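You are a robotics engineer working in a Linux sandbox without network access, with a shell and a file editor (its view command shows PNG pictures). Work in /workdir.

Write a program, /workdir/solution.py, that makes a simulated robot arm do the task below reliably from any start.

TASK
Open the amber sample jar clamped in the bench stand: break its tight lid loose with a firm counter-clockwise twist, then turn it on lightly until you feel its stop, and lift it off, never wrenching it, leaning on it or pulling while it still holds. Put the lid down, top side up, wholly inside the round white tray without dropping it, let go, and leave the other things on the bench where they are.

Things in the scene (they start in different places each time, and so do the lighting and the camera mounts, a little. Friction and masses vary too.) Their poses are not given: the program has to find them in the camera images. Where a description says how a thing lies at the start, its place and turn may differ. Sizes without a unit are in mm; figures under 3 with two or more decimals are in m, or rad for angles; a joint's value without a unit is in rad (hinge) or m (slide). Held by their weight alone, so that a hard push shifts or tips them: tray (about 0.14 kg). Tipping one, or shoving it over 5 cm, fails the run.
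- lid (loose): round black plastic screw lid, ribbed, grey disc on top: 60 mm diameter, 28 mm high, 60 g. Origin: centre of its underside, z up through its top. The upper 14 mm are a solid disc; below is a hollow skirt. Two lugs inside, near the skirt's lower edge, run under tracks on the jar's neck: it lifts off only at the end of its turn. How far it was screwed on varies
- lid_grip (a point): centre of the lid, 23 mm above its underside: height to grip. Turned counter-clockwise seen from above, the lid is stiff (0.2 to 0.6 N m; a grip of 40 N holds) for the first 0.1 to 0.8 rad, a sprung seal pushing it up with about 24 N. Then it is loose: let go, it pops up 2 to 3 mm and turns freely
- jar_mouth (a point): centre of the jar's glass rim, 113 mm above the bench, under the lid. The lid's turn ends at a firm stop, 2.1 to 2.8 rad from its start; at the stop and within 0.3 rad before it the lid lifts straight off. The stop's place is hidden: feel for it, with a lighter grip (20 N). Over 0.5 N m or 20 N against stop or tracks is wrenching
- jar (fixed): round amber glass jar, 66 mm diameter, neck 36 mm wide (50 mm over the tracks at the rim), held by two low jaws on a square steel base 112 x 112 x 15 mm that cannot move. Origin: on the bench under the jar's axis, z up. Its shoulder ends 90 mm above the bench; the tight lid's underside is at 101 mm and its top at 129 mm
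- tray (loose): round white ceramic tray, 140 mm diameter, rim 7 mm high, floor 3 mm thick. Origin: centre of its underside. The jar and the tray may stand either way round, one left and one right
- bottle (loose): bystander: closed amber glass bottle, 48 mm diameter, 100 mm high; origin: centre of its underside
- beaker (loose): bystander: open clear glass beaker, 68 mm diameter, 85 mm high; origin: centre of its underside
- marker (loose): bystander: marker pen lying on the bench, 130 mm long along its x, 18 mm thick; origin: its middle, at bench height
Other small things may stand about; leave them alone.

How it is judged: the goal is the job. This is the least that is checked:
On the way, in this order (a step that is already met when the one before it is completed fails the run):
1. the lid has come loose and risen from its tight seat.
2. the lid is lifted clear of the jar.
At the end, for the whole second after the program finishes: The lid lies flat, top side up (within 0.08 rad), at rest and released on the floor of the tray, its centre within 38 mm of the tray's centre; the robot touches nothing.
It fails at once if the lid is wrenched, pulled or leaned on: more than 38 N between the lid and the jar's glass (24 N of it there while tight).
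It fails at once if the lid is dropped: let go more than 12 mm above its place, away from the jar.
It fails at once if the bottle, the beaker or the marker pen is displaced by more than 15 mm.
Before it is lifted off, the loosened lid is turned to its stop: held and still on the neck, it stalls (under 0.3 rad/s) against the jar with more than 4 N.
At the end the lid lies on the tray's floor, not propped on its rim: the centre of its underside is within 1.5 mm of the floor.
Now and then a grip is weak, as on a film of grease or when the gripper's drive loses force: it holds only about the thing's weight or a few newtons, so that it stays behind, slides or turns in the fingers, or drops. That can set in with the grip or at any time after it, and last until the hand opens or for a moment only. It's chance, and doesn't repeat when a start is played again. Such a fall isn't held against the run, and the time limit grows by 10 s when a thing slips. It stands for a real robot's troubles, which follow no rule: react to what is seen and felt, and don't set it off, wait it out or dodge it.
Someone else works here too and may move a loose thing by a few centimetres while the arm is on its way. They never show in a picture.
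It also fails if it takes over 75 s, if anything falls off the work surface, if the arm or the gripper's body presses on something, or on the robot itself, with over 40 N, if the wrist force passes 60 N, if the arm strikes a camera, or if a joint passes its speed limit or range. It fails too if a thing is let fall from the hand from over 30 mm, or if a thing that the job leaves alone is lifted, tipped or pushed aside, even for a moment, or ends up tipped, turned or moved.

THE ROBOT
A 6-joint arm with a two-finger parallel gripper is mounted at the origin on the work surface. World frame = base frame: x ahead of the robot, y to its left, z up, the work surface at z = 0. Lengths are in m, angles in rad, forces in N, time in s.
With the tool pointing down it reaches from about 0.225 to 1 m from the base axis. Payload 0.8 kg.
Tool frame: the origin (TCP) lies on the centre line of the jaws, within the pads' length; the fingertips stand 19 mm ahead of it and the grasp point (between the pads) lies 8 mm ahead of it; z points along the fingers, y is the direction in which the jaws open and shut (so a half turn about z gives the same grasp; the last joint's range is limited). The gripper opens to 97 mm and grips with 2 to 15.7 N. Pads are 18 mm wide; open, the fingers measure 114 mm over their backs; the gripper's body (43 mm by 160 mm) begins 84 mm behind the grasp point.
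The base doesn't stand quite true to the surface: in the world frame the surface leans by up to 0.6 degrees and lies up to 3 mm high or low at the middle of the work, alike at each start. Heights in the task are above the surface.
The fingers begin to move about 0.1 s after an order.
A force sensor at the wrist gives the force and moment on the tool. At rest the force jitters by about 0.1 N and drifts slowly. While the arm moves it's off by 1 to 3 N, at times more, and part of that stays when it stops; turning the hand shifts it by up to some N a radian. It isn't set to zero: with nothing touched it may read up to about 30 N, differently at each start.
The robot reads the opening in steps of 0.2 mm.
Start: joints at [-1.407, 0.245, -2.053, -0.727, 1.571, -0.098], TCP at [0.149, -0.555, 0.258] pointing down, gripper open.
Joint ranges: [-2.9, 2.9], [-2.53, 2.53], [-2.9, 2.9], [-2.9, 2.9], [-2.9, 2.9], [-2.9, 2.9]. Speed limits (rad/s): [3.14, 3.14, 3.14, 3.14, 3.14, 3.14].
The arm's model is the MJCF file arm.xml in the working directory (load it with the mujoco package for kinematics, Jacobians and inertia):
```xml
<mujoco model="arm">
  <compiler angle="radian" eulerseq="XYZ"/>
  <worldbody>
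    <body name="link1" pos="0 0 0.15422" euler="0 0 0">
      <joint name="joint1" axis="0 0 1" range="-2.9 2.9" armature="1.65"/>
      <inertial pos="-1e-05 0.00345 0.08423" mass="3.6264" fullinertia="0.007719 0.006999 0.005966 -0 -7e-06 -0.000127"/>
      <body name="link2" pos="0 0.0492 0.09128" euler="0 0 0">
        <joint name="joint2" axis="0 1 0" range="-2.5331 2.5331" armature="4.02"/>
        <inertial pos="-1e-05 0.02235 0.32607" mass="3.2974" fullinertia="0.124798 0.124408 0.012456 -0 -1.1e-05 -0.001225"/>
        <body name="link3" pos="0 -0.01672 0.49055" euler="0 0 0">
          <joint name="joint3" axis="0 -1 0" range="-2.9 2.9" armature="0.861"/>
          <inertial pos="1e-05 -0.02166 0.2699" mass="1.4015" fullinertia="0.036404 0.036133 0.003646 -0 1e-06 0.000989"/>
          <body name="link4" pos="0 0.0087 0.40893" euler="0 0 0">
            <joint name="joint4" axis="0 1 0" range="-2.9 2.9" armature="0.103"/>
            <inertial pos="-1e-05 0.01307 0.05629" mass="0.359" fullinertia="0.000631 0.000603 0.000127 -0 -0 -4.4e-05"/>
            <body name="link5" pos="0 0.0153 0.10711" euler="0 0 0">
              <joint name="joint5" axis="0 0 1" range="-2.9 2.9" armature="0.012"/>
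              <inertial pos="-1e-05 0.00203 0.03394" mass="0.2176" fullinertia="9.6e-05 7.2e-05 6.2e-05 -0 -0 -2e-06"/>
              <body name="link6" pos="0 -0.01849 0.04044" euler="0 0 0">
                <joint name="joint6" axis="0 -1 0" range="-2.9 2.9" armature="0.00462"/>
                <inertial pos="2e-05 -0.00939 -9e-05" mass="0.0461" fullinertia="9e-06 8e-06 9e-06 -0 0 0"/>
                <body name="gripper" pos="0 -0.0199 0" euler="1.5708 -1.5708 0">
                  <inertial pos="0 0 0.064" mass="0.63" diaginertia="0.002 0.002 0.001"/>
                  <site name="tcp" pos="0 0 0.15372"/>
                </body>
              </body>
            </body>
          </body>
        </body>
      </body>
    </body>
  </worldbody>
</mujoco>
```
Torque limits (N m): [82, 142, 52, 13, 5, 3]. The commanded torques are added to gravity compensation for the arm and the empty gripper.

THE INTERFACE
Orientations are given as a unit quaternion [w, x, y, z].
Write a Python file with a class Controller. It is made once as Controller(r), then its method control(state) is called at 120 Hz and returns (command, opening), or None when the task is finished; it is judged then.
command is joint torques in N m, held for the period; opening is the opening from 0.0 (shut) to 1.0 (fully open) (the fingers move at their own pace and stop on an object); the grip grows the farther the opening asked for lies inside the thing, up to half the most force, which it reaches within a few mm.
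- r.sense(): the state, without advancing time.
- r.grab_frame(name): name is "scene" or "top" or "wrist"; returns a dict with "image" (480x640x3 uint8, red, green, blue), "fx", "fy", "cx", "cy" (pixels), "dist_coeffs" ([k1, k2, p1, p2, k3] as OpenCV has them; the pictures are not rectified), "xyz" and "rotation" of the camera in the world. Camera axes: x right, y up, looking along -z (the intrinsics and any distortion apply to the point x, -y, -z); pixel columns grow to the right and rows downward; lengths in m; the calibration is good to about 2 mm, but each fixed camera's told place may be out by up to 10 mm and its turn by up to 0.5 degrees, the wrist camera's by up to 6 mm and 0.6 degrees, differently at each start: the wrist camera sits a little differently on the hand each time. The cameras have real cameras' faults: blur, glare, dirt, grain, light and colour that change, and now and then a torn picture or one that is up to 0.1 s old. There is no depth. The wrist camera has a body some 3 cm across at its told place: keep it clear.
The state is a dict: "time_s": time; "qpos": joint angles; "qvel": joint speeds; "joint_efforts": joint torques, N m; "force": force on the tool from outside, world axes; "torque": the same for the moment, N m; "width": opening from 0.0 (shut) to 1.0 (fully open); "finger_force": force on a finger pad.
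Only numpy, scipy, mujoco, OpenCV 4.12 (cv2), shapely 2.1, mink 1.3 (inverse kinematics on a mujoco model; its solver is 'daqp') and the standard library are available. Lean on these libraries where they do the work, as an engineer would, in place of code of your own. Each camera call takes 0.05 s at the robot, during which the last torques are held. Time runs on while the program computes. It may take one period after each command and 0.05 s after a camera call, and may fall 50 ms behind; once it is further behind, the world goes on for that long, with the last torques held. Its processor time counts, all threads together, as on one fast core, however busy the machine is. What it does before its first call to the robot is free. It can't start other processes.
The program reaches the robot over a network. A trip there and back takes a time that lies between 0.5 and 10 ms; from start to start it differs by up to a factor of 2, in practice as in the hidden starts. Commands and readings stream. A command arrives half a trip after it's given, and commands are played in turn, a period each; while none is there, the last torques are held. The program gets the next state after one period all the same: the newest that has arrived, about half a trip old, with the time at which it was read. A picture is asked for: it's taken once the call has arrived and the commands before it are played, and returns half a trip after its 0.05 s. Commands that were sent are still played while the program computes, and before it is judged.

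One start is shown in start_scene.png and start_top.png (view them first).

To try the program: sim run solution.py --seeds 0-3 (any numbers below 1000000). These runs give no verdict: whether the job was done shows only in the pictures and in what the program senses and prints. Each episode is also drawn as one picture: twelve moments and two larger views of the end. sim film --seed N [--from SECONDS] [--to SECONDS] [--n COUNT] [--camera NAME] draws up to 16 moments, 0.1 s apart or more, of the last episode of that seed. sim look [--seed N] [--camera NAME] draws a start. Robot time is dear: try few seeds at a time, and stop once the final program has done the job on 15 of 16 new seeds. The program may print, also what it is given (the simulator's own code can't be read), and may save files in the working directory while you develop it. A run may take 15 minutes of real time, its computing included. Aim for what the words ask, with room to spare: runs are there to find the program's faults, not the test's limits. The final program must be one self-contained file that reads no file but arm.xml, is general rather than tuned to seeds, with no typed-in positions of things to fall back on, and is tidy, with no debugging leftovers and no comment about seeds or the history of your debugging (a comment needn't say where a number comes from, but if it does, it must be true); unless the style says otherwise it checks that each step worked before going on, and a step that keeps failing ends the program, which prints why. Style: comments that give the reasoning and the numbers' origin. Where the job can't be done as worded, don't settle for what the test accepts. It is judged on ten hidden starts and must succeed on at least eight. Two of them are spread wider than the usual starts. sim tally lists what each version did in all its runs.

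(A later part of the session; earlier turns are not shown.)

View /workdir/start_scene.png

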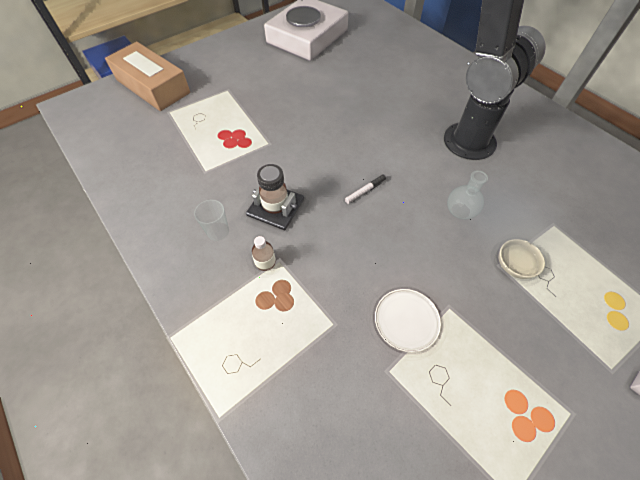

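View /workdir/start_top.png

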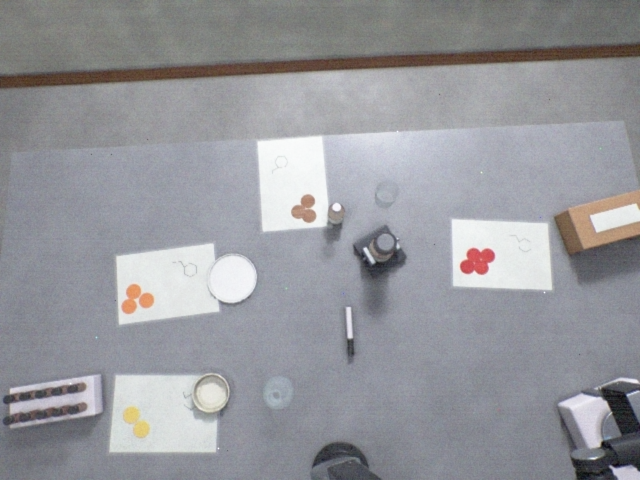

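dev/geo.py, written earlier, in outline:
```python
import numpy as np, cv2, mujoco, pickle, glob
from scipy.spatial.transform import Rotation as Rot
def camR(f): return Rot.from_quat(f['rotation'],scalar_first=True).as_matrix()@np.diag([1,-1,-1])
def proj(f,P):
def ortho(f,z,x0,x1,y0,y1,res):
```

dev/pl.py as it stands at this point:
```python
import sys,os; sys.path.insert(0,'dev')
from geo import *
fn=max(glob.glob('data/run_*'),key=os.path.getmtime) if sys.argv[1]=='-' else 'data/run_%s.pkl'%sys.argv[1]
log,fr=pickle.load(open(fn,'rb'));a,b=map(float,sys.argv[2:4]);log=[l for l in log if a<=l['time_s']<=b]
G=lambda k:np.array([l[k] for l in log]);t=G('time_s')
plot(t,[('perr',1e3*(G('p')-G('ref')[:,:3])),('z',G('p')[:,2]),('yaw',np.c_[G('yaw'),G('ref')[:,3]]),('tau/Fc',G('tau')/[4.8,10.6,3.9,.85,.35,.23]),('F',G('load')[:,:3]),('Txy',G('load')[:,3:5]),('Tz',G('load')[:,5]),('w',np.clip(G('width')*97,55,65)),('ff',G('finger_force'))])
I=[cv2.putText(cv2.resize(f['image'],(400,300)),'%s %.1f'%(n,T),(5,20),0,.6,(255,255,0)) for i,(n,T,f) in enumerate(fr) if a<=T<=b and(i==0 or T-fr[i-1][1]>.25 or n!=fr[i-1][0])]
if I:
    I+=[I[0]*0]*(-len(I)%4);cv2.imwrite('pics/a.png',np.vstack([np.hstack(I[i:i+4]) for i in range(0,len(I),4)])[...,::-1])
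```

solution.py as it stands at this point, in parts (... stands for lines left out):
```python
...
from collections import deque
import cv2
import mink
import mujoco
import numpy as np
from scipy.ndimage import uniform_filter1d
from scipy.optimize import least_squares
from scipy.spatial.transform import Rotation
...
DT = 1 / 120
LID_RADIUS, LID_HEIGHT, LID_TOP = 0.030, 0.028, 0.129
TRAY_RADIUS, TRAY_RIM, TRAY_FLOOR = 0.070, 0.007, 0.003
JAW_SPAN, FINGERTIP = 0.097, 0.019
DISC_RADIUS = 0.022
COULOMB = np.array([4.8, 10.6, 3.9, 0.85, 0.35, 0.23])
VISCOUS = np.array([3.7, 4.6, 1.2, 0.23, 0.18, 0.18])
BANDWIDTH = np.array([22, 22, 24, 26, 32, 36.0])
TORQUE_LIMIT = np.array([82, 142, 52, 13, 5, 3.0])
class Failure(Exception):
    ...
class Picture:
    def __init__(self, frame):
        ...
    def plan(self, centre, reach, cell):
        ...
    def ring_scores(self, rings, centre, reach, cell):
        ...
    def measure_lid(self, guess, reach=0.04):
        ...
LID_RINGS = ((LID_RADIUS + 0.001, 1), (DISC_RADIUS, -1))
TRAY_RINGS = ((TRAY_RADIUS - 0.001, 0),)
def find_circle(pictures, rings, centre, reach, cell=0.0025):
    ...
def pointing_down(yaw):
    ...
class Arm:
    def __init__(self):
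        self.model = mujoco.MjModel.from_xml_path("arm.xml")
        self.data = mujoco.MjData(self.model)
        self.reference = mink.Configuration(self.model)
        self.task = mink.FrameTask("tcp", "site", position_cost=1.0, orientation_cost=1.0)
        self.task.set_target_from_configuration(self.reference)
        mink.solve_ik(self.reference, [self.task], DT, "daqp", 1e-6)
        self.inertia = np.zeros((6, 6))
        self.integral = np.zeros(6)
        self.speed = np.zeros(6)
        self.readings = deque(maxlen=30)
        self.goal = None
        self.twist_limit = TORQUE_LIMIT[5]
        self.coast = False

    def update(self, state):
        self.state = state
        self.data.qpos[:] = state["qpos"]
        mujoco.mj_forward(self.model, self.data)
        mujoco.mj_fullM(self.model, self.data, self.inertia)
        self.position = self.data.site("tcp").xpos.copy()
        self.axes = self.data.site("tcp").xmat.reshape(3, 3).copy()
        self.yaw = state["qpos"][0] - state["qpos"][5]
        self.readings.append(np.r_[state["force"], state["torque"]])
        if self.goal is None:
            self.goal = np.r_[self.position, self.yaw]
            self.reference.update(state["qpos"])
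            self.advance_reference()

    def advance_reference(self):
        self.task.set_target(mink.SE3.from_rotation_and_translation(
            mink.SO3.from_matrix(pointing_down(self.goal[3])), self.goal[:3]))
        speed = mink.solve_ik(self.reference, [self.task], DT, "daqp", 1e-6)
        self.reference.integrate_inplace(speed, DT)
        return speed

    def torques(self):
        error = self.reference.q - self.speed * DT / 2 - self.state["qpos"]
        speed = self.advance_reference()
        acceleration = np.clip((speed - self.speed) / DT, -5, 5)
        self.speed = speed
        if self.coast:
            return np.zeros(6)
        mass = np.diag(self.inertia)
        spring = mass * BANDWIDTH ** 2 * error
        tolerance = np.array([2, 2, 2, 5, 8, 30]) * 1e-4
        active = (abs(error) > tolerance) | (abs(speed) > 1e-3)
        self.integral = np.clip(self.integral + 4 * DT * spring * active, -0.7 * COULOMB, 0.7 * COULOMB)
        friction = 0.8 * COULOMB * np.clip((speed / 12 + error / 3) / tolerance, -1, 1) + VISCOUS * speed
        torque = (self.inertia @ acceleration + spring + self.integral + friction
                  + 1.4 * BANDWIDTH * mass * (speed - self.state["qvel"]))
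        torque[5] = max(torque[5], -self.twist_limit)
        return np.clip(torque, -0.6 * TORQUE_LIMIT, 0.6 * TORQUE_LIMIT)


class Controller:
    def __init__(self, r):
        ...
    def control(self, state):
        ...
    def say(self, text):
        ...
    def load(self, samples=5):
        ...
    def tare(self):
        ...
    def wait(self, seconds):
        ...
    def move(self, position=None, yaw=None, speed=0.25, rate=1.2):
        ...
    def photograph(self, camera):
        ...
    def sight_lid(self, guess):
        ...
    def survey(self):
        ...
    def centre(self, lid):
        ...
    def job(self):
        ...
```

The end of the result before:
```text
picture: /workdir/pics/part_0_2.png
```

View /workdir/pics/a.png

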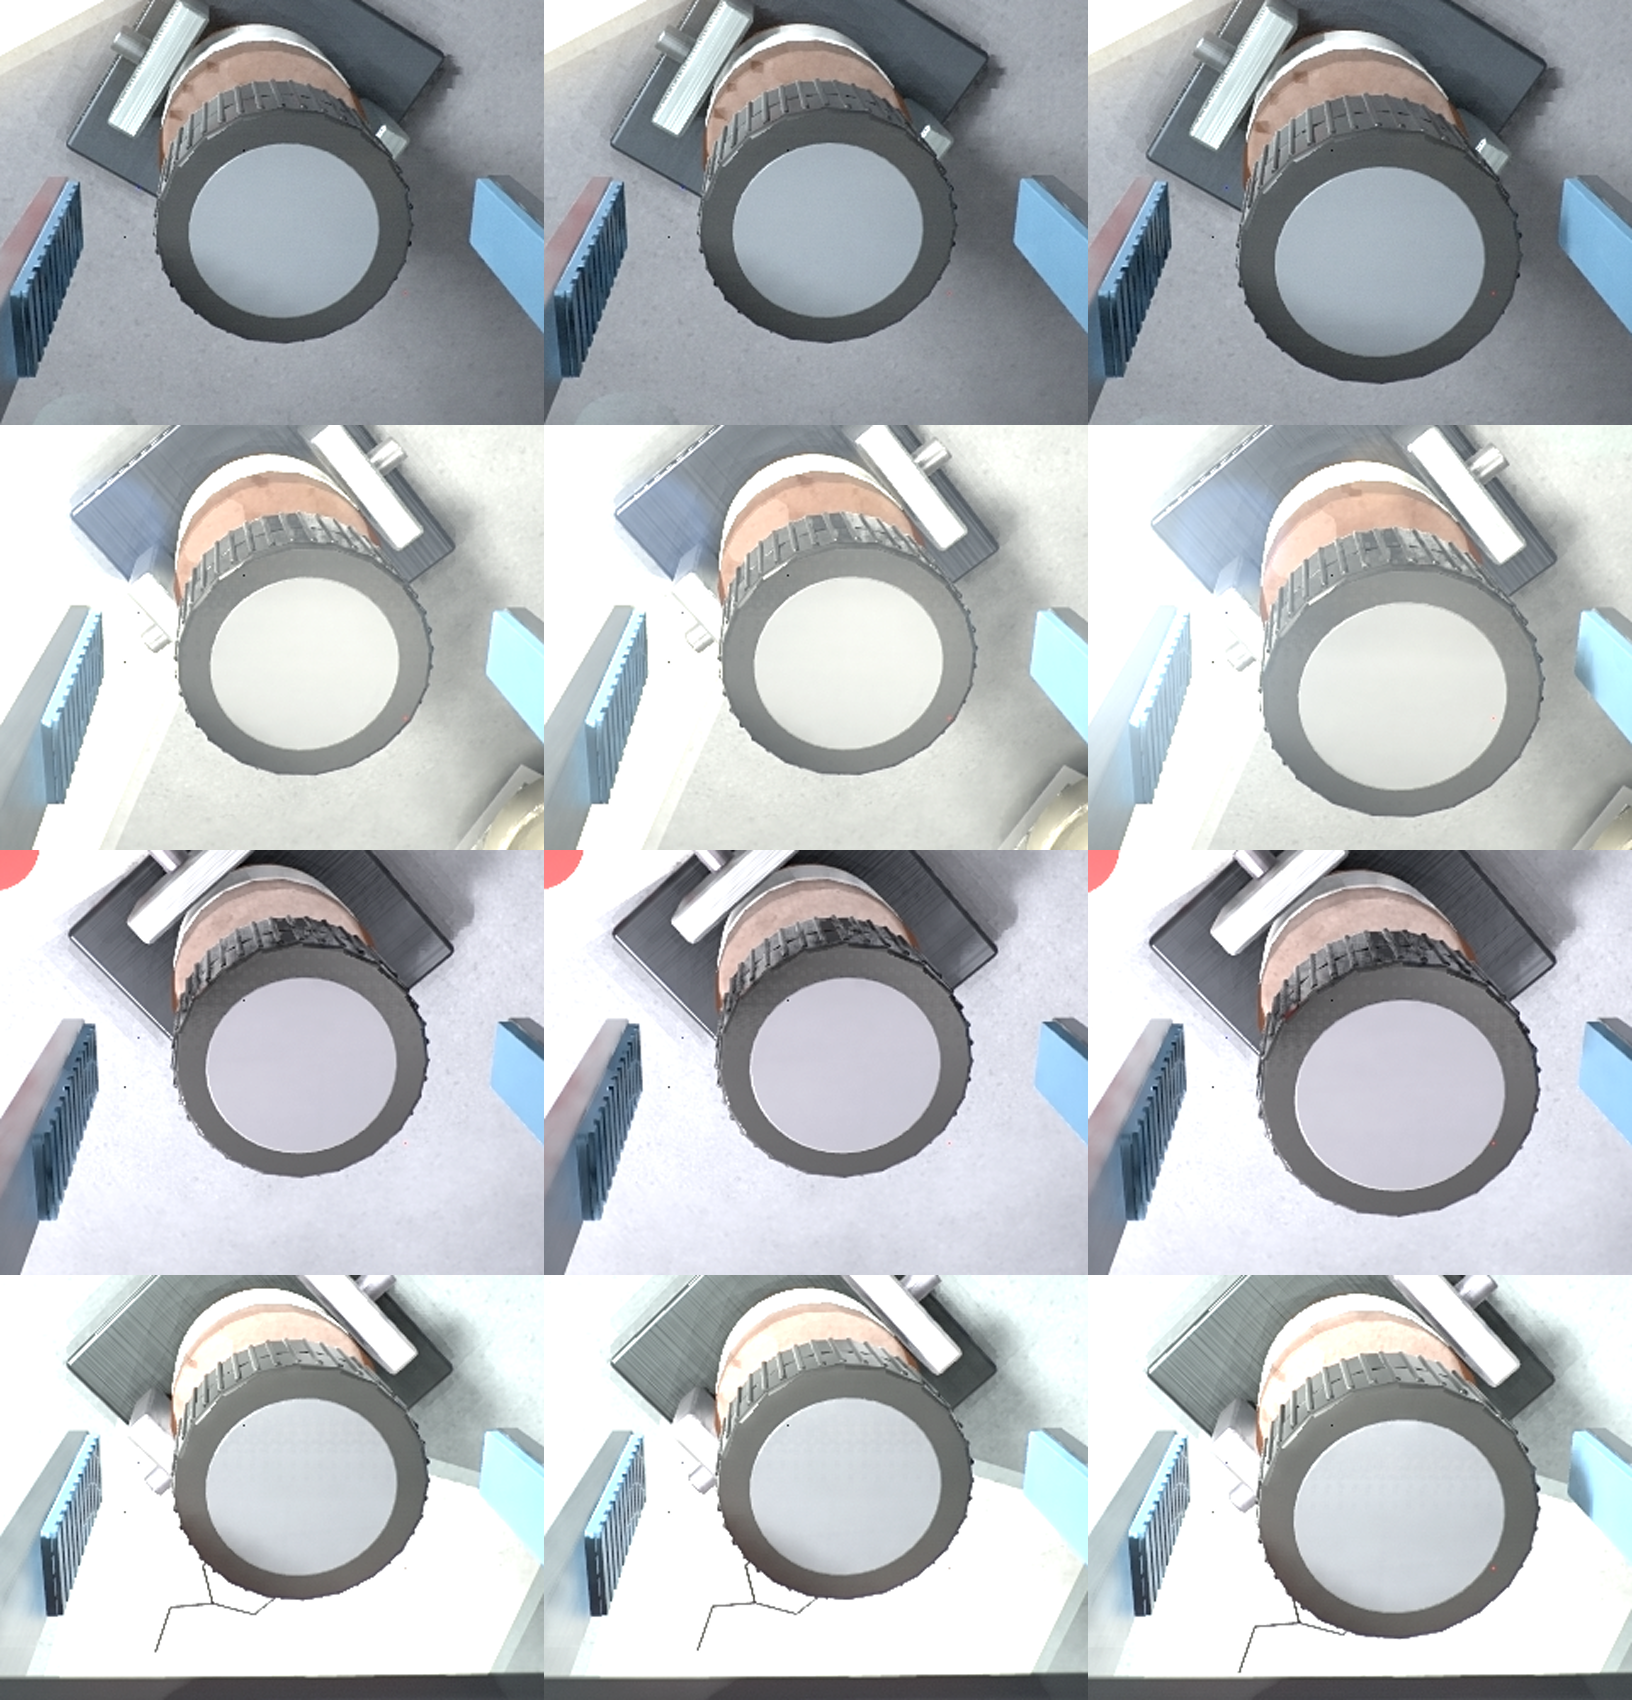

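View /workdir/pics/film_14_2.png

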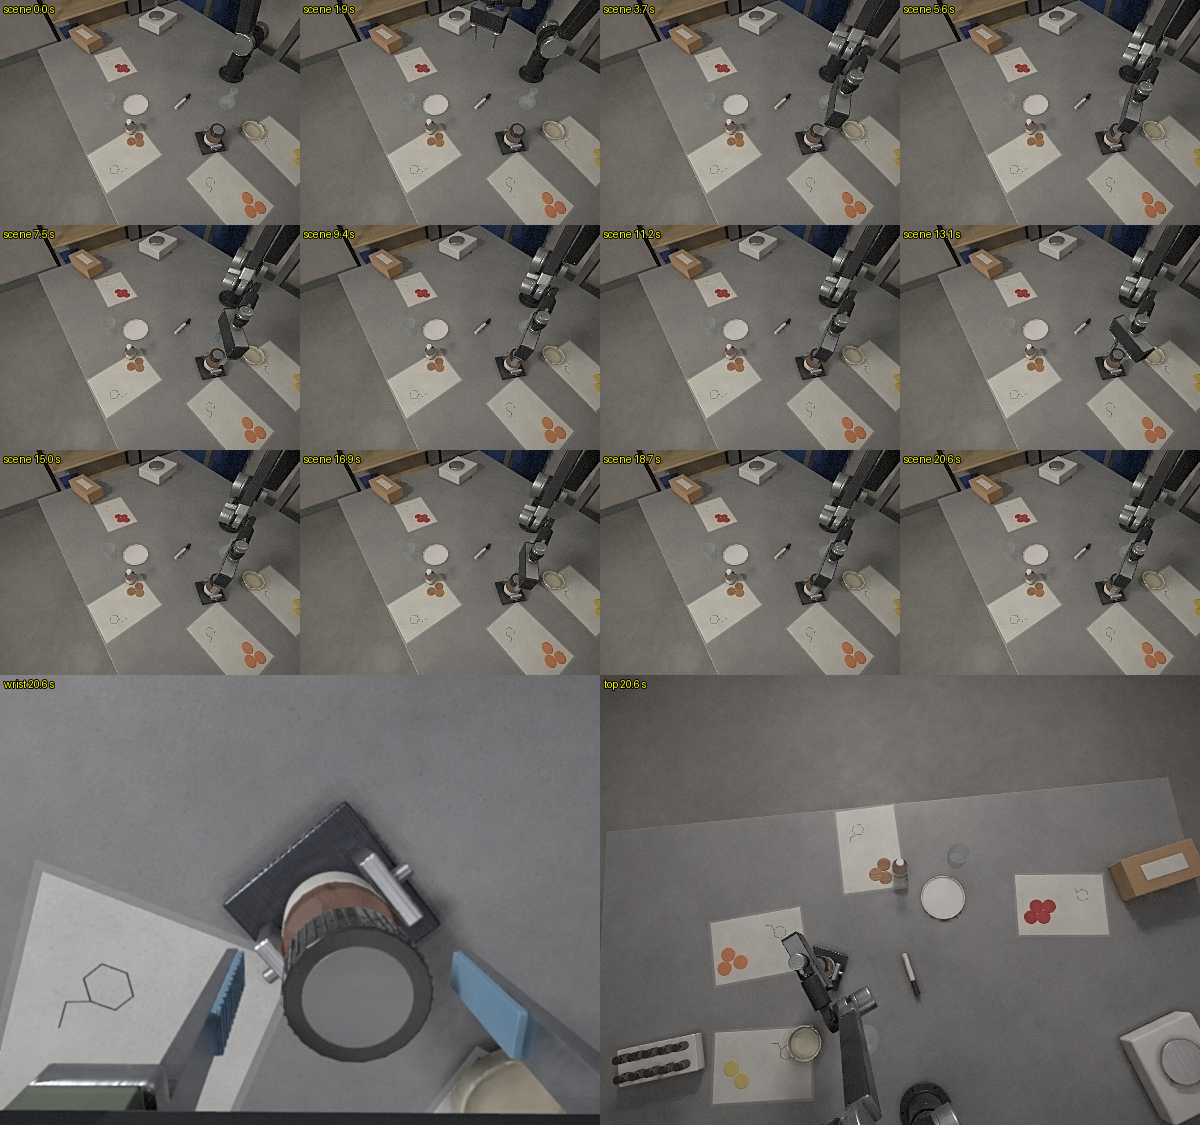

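```bash
cd /workdir; python - <<'E'
s=open('solution.py').read()
s=s.replace("mink.SO3.from_matrix(pointing_down(self.goal[3])), self","mink.SO3.from_matrix(pointing_down(self.goal[3])) @ mink.SO3.from_x_radians(self.roll), self")
s=s.replace("        self.coast = False\n\n    def update","        self.coast = False\n        self.roll = 0.0\n\n    def update")
open('solution.py','w').write(s)
E
cat > dev/ex4.py <<'E'
def job(s):
    arm=s.arm
    lid,tray=yield from s.survey(); lid=yield from s.centre(lid); print(lid)
    yield from s.move(lid+[0,0,-.010],speed=.04)
    a=yield from s.sight_lid(lid)
    yield from s.tare()
    for seg in range(8):
        s.opening=0.; yield from s.wait(.45);T=[]
        for i in range(240):
            arm.goal[3]+=.2*DT; arm.roll=.035*np.sin(2*np.pi*2*i*DT)*min(1,i/15,(239-i)/15); yield
            T.append(s.load())
        T=np.array(T); s.opening=.8; yield from s.wait(.1)
        b=yield from s.sight_lid(lid); print(seg,'T',-T[40:,5].mean().round(3),'Fmax',abs(T[:,:3]).max(0),'rise',(b-a)[2]*1e3)
        if (b-a)[2]>.0015: break
Controller.job=job
E
cat > dev/rib.py <<'E'
import sys; sys.path[:0]=['dev','.']
from geo import *
import solution as S
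log,fr=pickle.load(open('data/run_%s.pkl'%sys.argv[1],'rb'));rows=[];guess=np.r_[log[-1]['p'][:2],.129]
for n,t,f in fr[8::2]:
    c=S.Picture(f).measure_lid(guess)
    if c is None: continue
    d=f['xyz']-c;a0=np.arctan2(d[1],d[0]);a=a0+np.linspace(-.8,.8,400);A,Z=np.meshgrid(a,np.linspace(-.004,-.024,30))
    uv=proj(f,c+np.dstack([.0302*np.cos(A),.0302*np.sin(A),Z])).astype(np.float32)
    im=cv2.remap(f['image'].mean(2).astype(np.float32),uv[...,0],uv[...,1],cv2.INTER_CUBIC);p=im.mean(0);p=p-cv2.GaussianBlur(p[None],(0,0),15)[0]
    e=np.gradient(p)**2;e-=e.mean()
    sp=np.array([(e*np.hanning(400)*np.exp(1j*k*a)).sum() for k in range(70)]);k=20+abs(sp[20:]).argmax()
    print('%.1f n=%d'%(t,k),[round(np.angle(sp[k])/k,3) for k in(36,40,48)],c*1e3)
    if not rows: s0=a0
    row=np.zeros((60,1400),np.uint8);o=int(((a0-s0+.2)%(2*np.pi))*250)%1000;row[:,o:o+400]=cv2.resize(cv2.normalize(im,None,0,255,32),(400,60));rows.append(row)
cv2.imwrite('pics/r.png',np.vstack(rows))
E
cat solution.py dev/log.py dev/ex4.py > dev/t.py; sim run dev/t.py --seeds 1-2; python dev/pl.py 363610 9 99; python dev/rib.py 363610
```

View /workdir/pics/p.png

View /workdir/pics/r.png

```text
seed 1: ran (35.23 s, 0.15 s of it while the program computed)
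  peaks (forces smoothed over 0.04 s; joint_speed as a share of its limit): {'wrist_N': 6.88, 'joint_speed': 0.6}
  printed:
      0.1 s  [ 0.5    -0.2725  0.129 ] 0.805667519569397 [0.58  0.285 0.007] 0.917136549949646
      7.5 s  [ 0.5043 -0.2942  0.1239] [ 0.5044 -0.2939  0.1244] [ 0.514  -0.2923  0.1252] [-0.003  -0.0038  0.    ]
    [ 0.5091 -0.2927  0.1248]
    0 T 0.034 Fmax [5.7283 3.6561 4.8158] rise 0.12177131636081917
    1 T 0.001 Fmax [5.4501 1.2333 3.7792] rise 0.042388837825979575
    2 T 0.178 Fmax [3.7038 2.8721 3.966 ] rise -0.05461071967313713
    3 T 0.18 Fmax [2.4011 1.8438 2.0142] rise -0.08015856663776133
    4 T 0.18 Fmax [2.9307 2.3477 3.4913] rise -0.09387920298783992
    5 T 0.178 Fmax [3.0588 2.7334 4.2251] rise -0.13499084206025636
    6 T 0.174 Fmax [2.6765 3.7384 3.9297] rise -0.40614489037058
    7 T 0.172 Fmax [4.4159 4.9707 3.9955] rise -0.7670709254504748
    /workdir/data/run_348656.pkl
seed 2: ran (36.57 s, 0.18 s of it while the program computed)
  peaks (forces smoothed over 0.04 s; joint_speed as a share of its limit): {'wrist_N': 5.3, 'joint_speed': 0.6}
  printed:
      0.1 s  [0.4375 0.26   0.129 ] 0.7269982099533081 [ 0.6225 -0.1275  0.007 ] 0.9451453685760498
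      8.9 s  [0.4339 0.2537 0.1275] [0.4339 0.2536 0.1278] [0.4263 0.2611 0.1278] [-0.0052  0.0014  0.    ]
    [0.4298 0.257  0.1278]
    0 T 0.195 Fmax [3.632  2.7927 3.3891] rise -0.06926003942653303
    1 T 0.204 Fmax [2.7952 2.4745 4.3565] rise -0.05179825164608465
    2 T 0.203 Fmax [2.4213 2.5507 4.7127] rise -0.013801404896374159
    3 T 0.21 Fmax [1.8691 3.2494 2.7912] rise -0.1365792591841719
    4 T 0.204 Fmax [2.3461 3.3544 3.027 ] rise -0.09422324795066439
    5 T 0.198 Fmax [2.9617 2.7573 2.6062] rise -0.15511040324278635
    6 T 0.186 Fmax [4.1528 2.578  3.6558] rise -0.1712658106255982
    7 T 0.189 Fmax [5.3047 2.6606 3.0724] rise -0.3418221316444092
    /workdir/data/run_363610.pkl
seed 1 drawn, picture: /workdir/pics/film_16_1.png
seed 2 drawn, picture: /workdir/pics/film_16_2.png
2 run
10.6 n=41 [np.float64(-0.0), np.float64(-0.055), np.float64(-0.025)] [426.5713 261.0588 128.5675]
13.9 n=40 [np.float64(0.0), np.float64(-0.042), np.float64(-0.054)] [425.2115 259.3954 128.4931]
16.9 n=41 [np.float64(-0.051), np.float64(-0.046), np.float64(0.038)] [424.6666 257.4342 128.5364]
19.9 n=41 [np.float64(-0.074), np.float64(-0.034), np.float64(-0.021)] [424.9347 255.4368 128.5951]
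22.9 n=42 [np.float64(0.045), np.float64(-0.044), np.float64(0.064)] [425.8465 253.5987 128.4585]
25.9 n=40 [np.float64(0.017), np.float64(-0.041), np.float64(0.002)] [427.4637 252.2743 128.4827]
29.0 n=40 [np.float64(-0.015), np.float64(-0.037), np.float64(-0.061)] [429.4575 251.7592 128.5049]
32.0 n=40 [np.float64(-0.079), np.float64(-0.045), np.float64(-0.006)] [431.5449 252.014  128.4225]
35.0 n=40 [np.float64(0.051), np.float64(-0.042), np.float64(0.034)] [433.4485 252.9553 128.207 ]
```

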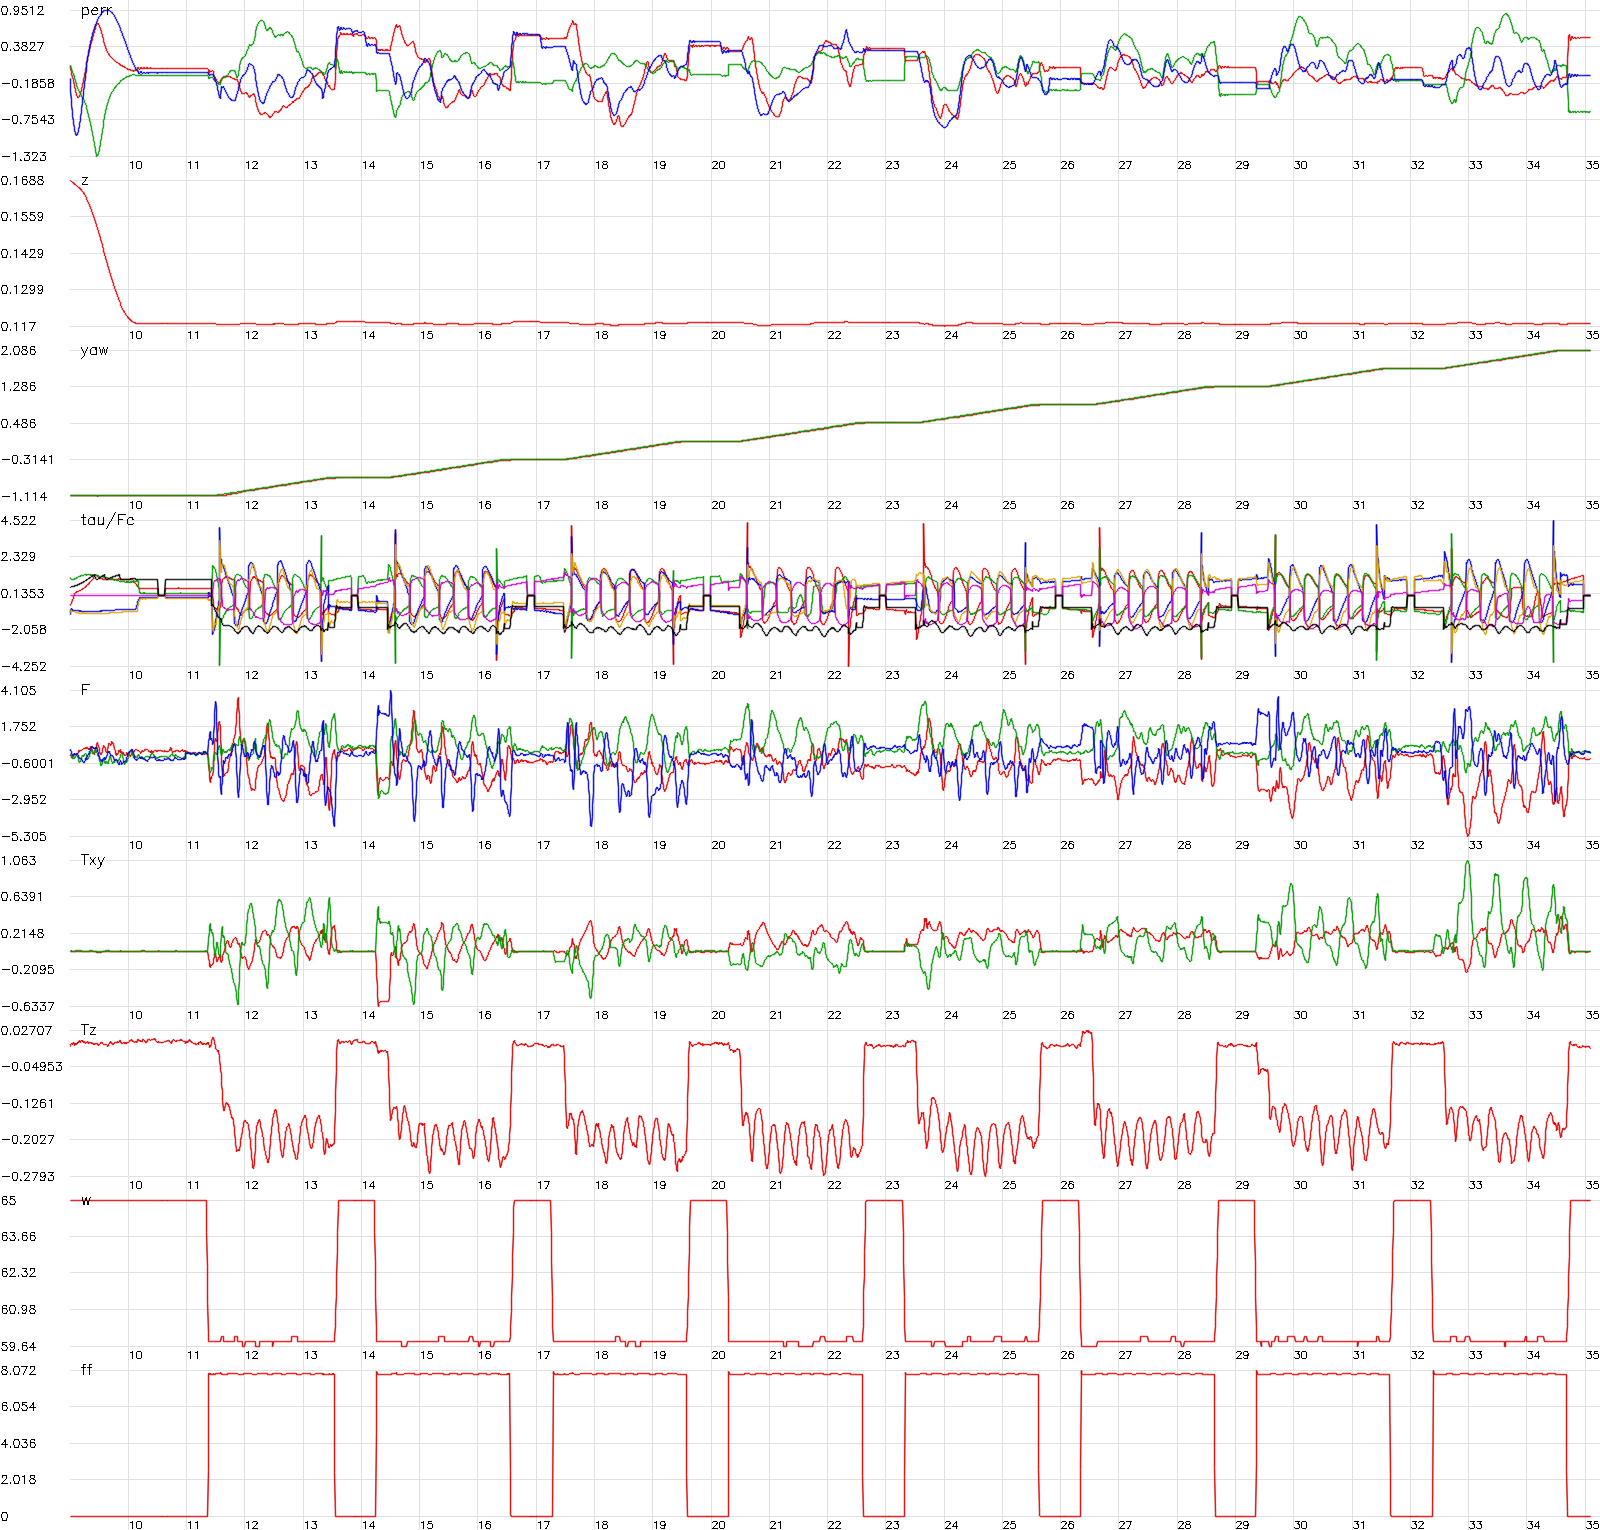

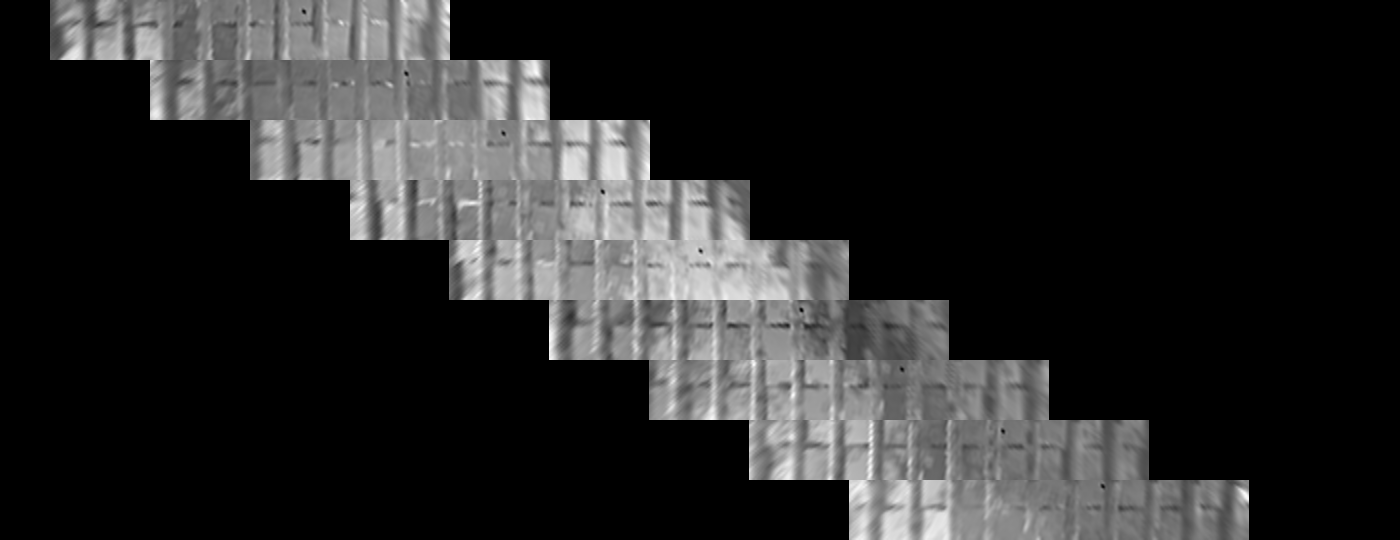

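```bash
cd /workdir; python - <<'E'
s=open('solution.py').read()
s=s.replace("        self.roll = 0.0\n","        self.roll = 0.0\n        self.push = np.zeros(3)\n        self.jacobian = np.zeros((3, 6))\n")
s=s.replace("        self.position = self.data","        mujoco.mj_jacSite(self.model, self.data, self.jacobian, None, self.data.site(\"tcp\").id)\n        self.position = self.data")
s=s.replace("spring + self.integral + friction","spring + self.integral + friction + self.push @ self.jacobian")
open('solution.py','w').write(s)
E
cat > dev/ex5.py <<'E'
def job(s):
    arm=s.arm
    lid,tray=yield from s.survey(); lid=yield from s.centre(lid); print(lid)
    yield from s.move(lid+[0,0,.006],speed=.04)
    a=yield from s.sight_lid(lid)
    yield from s.tare()
    for amp in(7,10,13,13,13):
        s.opening=0.; yield from s.wait(.45);T=[]
        for i in range(160):
            arm.goal[3]+=.3*DT; arm.push=arm.axes[:,1]*amp*np.sin(2*np.pi*3*i*DT); yield
            T.append(s.load())
        arm.push=np.zeros(3);T=np.array(T); s.opening=.8; yield from s.wait(.1)
        b=yield from s.sight_lid(lid); print(amp,'T',-T[40:,5].mean().round(3),'Fmax',np.linalg.norm(T[:,:2],axis=1).max(0),'rise',(b-a)[2]*1e3)
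        if (b-a)[2]>.0015: return
    yield from s.move(lid+[0,0,.028],s.first_yaw); s.opening=.046/.097; yield from s.wait(.4); yield from s.tare()
    while s.load()[2]<2 and arm.goal[2]>.135: arm.goal[2]-=.008*DT; yield
    print('touch',arm.position[2]-.019);T=[]
    for i in range(720):
        P=3+21*i/720; arm.push=np.array([0,0,-P]); arm.goal[2]-=.0003*(P-s.load()[2])*DT; arm.goal[3]+=.3*DT; yield
        T.append(np.r_[s.load(),arm.position[2]*1e3])
    print(np.array(T).reshape(24,30,7).mean(1))
    for i in range(60): arm.push=arm.push*.9; yield
    arm.push=np.zeros(3);yield from s.move(lid+[0,0,.03]); s.opening=1;yield from s.wait(.3)
    b=yield from s.sight_lid(lid); print('rise',(b-a)[2]*1e3)
Controller.job=job
E
cat solution.py dev/log.py dev/ex5.py > dev/t.py; sim run dev/t.py --seeds 1-2; python dev/pl.py 363610 9 99;python dev/rib.py 348656; python dev/rib.py 363610
```

View /workdir/pics/p.png

```text
seed 1: ran (33.43 s, 0.14 s of it while the program computed)
  peaks (forces smoothed over 0.04 s; joint_speed as a share of its limit): {'wrist_N': 24.09, 'joint_speed': 0.72}
  printed:
      0.1 s  [ 0.5    -0.2725  0.129 ] 0.805667519569397 [0.58  0.285 0.007] 0.917136549949646
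      7.5 s  [ 0.5043 -0.2942  0.1239] [ 0.5044 -0.2939  0.1244] [ 0.514  -0.2923  0.1252] [-0.003  -0.0038  0.    ]
    [ 0.5091 -0.2927  0.1248]
    7 T 0.25 Fmax 5.478889214273873 rise 0.14328726334467135
    10 T 0.217 Fmax 10.96179943148391 rise 0.15139135445038643
    13 T 0.021 Fmax 9.078724413494227 rise 0.0846621644242096
    13 T 0.128 Fmax 12.514518442484766 rise 0.037897627309380066
    13 T 0.252 Fmax 11.459204929861263 rise -0.006276616164369031
    touch 0.12575831748974725
    [[ -0.2381   1.0599   2.7511   0.2642   0.1038  -0.018  144.7653]
     [  1.2189   1.5739   3.3241   0.359   -0.0918  -0.0463 144.719 ]
     [  1.4015   1.9308   4.7255   0.4716  -0.0611  -0.0562 144.6446]
     [  1.0103   2.1572   5.5324   0.4933  -0.0231  -0.0722 144.6137]
     [  0.8638   1.8747   6.6343   0.4702   0.0093  -0.0836 144.5695]
     [  1.017    1.7109   7.8419   0.394    0.0021  -0.1008 144.5398]
     [  0.8529   1.2258   8.3282   0.3409   0.0337  -0.1071 144.5302]
     [  0.8484   1.0083   9.188    0.2834   0.029   -0.1272 144.5034]
     [  0.3533   0.6312  10.4678   0.2047   0.0437  -0.144  144.4689]
     [  0.1592   0.3014  10.9274   0.1562   0.0227  -0.1381 144.4706]
     [  0.3045   0.1623  12.0906   0.103    0.0038  -0.1584 144.4387]
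     [  0.2711  -0.2574  12.8623   0.0336  -0.0165  -0.1754 144.4137]
     [  0.3181  -0.5374  13.4617  -0.0108  -0.0365  -0.1836 144.3979]
     [  0.5093  -0.6997  14.3532  -0.0631  -0.1181  -0.1988 144.3774]
     [  0.6204  -0.4561  15.888   -0.0274  -0.0806  -0.2133 144.333 ]
     [  1.0442  -0.9362  15.8441  -0.048   -0.1623  -0.2109 144.3287]
     [  1.0191  -0.9907  17.3544  -0.022   -0.1814  -0.2211 144.2877]
     [  1.3347  -0.4608  18.1137   0.0396  -0.2765  -0.2296 144.2668]
     [  1.9349  -0.806   18.5981  -0.033   -0.3774  -0.2411 144.2536]
     [  1.5174  -1.1409  19.284   -0.0669  -0.4062  -0.2527 144.2364]
     [  1.6631  -0.2373  21.5209   0.1227  -0.3313  -0.2767 144.1717]
     [  1.0975   0.2209  21.7967   0.2311  -0.2574  -0.2629 144.1541]
     [  0.4876   0.6851  22.3435   0.2937  -0.1094  -0.202  144.1057]
     [  0.5709   0.7097  22.7902   0.2531  -0.0908  -0.1676 144.0812]]
    rise 1.892493432788911
    /workdir/data/run_348656.pkl
seed 2: ran (34.57 s, 0.17 s of it while the program computed)
  peaks (forces smoothed over 0.04 s; joint_speed as a share of its limit): {'wrist_N': 23.9, 'joint_speed': 0.72}
  printed:
      0.1 s  [0.4375 0.26   0.129 ] 0.7269982099533081 [ 0.6225 -0.1275  0.007 ] 0.9451453685760498
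      8.9 s  [0.4339 0.2537 0.1275] [0.4339 0.2536 0.1278] [0.4263 0.2611 0.1278] [-0.0052  0.0014  0.    ]
    [0.4298 0.257  0.1278]
    7 T 0.272 Fmax 6.025597934708169 rise -0.039284359945213065
    10 T 0.212 Fmax 9.772835676133326 rise 0.06891988445575925
    13 T 0.198 Fmax 12.788716601690918 rise 0.03718544928288381
    13 T 0.239 Fmax 12.453662458566503 rise -0.04147973123894144
    13 T 0.261 Fmax 10.995302131103537 rise -0.005754518383721541
    touch 0.13046184586626985
    [[ -0.5748  -0.8873   2.6151  -0.0919   0.037   -0.0193 149.469 ]
     [  0.7756  -0.953    3.4772  -0.1104  -0.1845  -0.0623 149.4364]
     [  0.4726  -1.0843   4.6631  -0.1149  -0.2208  -0.0762 149.4039]
     [  0.6587  -0.9849   5.8533  -0.1102  -0.2494  -0.0985 149.3711]
     [  1.1444  -1.2402   6.5905  -0.103   -0.311   -0.1051 149.3564]
     [  0.9707  -1.0743   7.8911  -0.0977  -0.3364  -0.1272 149.3242]
     [  1.3559  -0.9141   8.3108  -0.0946  -0.3548  -0.1354 149.3061]
     [  1.3127  -0.8219   9.5904  -0.0374  -0.4251  -0.1512 149.281 ]
     [  1.5434  -1.0085   9.9837  -0.0349  -0.4334  -0.1561 149.273 ]
     [  1.572   -0.9269  11.3763  -0.0255  -0.4425  -0.1797 149.2376]
     [  1.5272  -1.005   12.6276  -0.0163  -0.4164  -0.2011 149.2064]
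     [  1.885   -0.7434  12.4996   0.0259  -0.4489  -0.1946 149.2102]
     [  2.0052  -0.7824  13.7157   0.0338  -0.4071  -0.2089 149.1754]
     [  1.8257  -0.2069  14.4003   0.1063  -0.4321  -0.2184 149.1596]
     [  1.6852  -0.6716  15.0766   0.1443  -0.4269  -0.2323 149.1429]
     [  1.018   -0.5684  16.9036   0.1015  -0.2757  -0.2466 149.0878]
     [  0.6819  -0.2932  16.964    0.1482  -0.2549  -0.249  149.0833]
     [  0.7276  -0.566   18.0614   0.1717  -0.3116  -0.2763 149.0484]
     [  0.8784   0.033   19.3164   0.1919  -0.2789  -0.2809 149.0237]
     [  0.8892   0.2417  19.3237   0.2531  -0.2696  -0.2808 149.0253]
     [  0.4452   0.3103  20.7359   0.2456  -0.2013  -0.295  148.9883]
     [  0.5936   0.0964  21.443    0.2663  -0.2275  -0.3042 148.9687]
     [  0.4669  -0.9129  22.2657   0.0482  -0.1601  -0.2922 148.93  ]
     [  0.9127  -1.0966  22.947   -0.0152  -0.2247  -0.224  148.8725]]
    rise 0.5065961079928072
    /workdir/data/run_363610.pkl
seed 1 drawn, picture: /workdir/pics/film_18_1.png
seed 2 drawn, picture: /workdir/pics/film_18_2.png
2 run
8.8 n=43 [np.float64(-0.056), np.float64(-0.07), np.float64(0.046)] [ 513.7848 -292.3517  125.5169]
11.5 n=41 [np.float64(-0.083), np.float64(-0.059), np.float64(-0.004)] [ 513.3266 -290.6384  125.6672]
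13.8 n=40 [np.float64(0.075), np.float64(-0.051), np.float64(-0.019)] [ 512.3059 -289.1981  125.6453]
16.2 n=42 [np.float64(0.025), np.float64(-0.058), np.float64(-0.065)] [ 510.6639 -288.2439  125.5547]
18.6 n=43 [np.float64(0.024), np.float64(-0.028), np.float64(0.022)] [ 508.6729 -288.0277  125.5446]
20.9 n=42 [np.float64(0.023), np.float64(0.015), np.float64(-0.004)] [ 506.8522 -288.5043  125.5066]
31.9 n=42 [np.float64(0.073), np.float64(0.048), np.float64(-0.005)] [ 507.5796 -288.057   127.3922]
10.2 n=41 [np.float64(-0.0), np.float64(-0.049), np.float64(-0.019)] [426.4653 261.0772 128.2554]
12.8 n=40 [np.float64(0.003), np.float64(-0.035), np.float64(-0.043)] [425.0985 259.3475 128.2293]
15.2 n=40 [np.float64(-0.021), np.float64(-0.031), np.float64(0.043)] [424.7224 257.4017 128.3838]
17.5 n=41 [np.float64(-0.07), np.float64(-0.031), np.float64(-0.013)] [424.9802 255.3136 128.3929]
19.9 n=42 [np.float64(0.075), np.float64(-0.012), np.float64(-0.049)] [426.0372 253.7075 128.29  ]
22.2 n=40 [np.float64(0.041), np.float64(-0.018), np.float64(0.017)] [427.6893 252.4376 128.3764]
33.0 n=40 [np.float64(-0.07), np.float64(0.024), np.float64(-0.061)] [426.6832 252.521  128.782 ]
```

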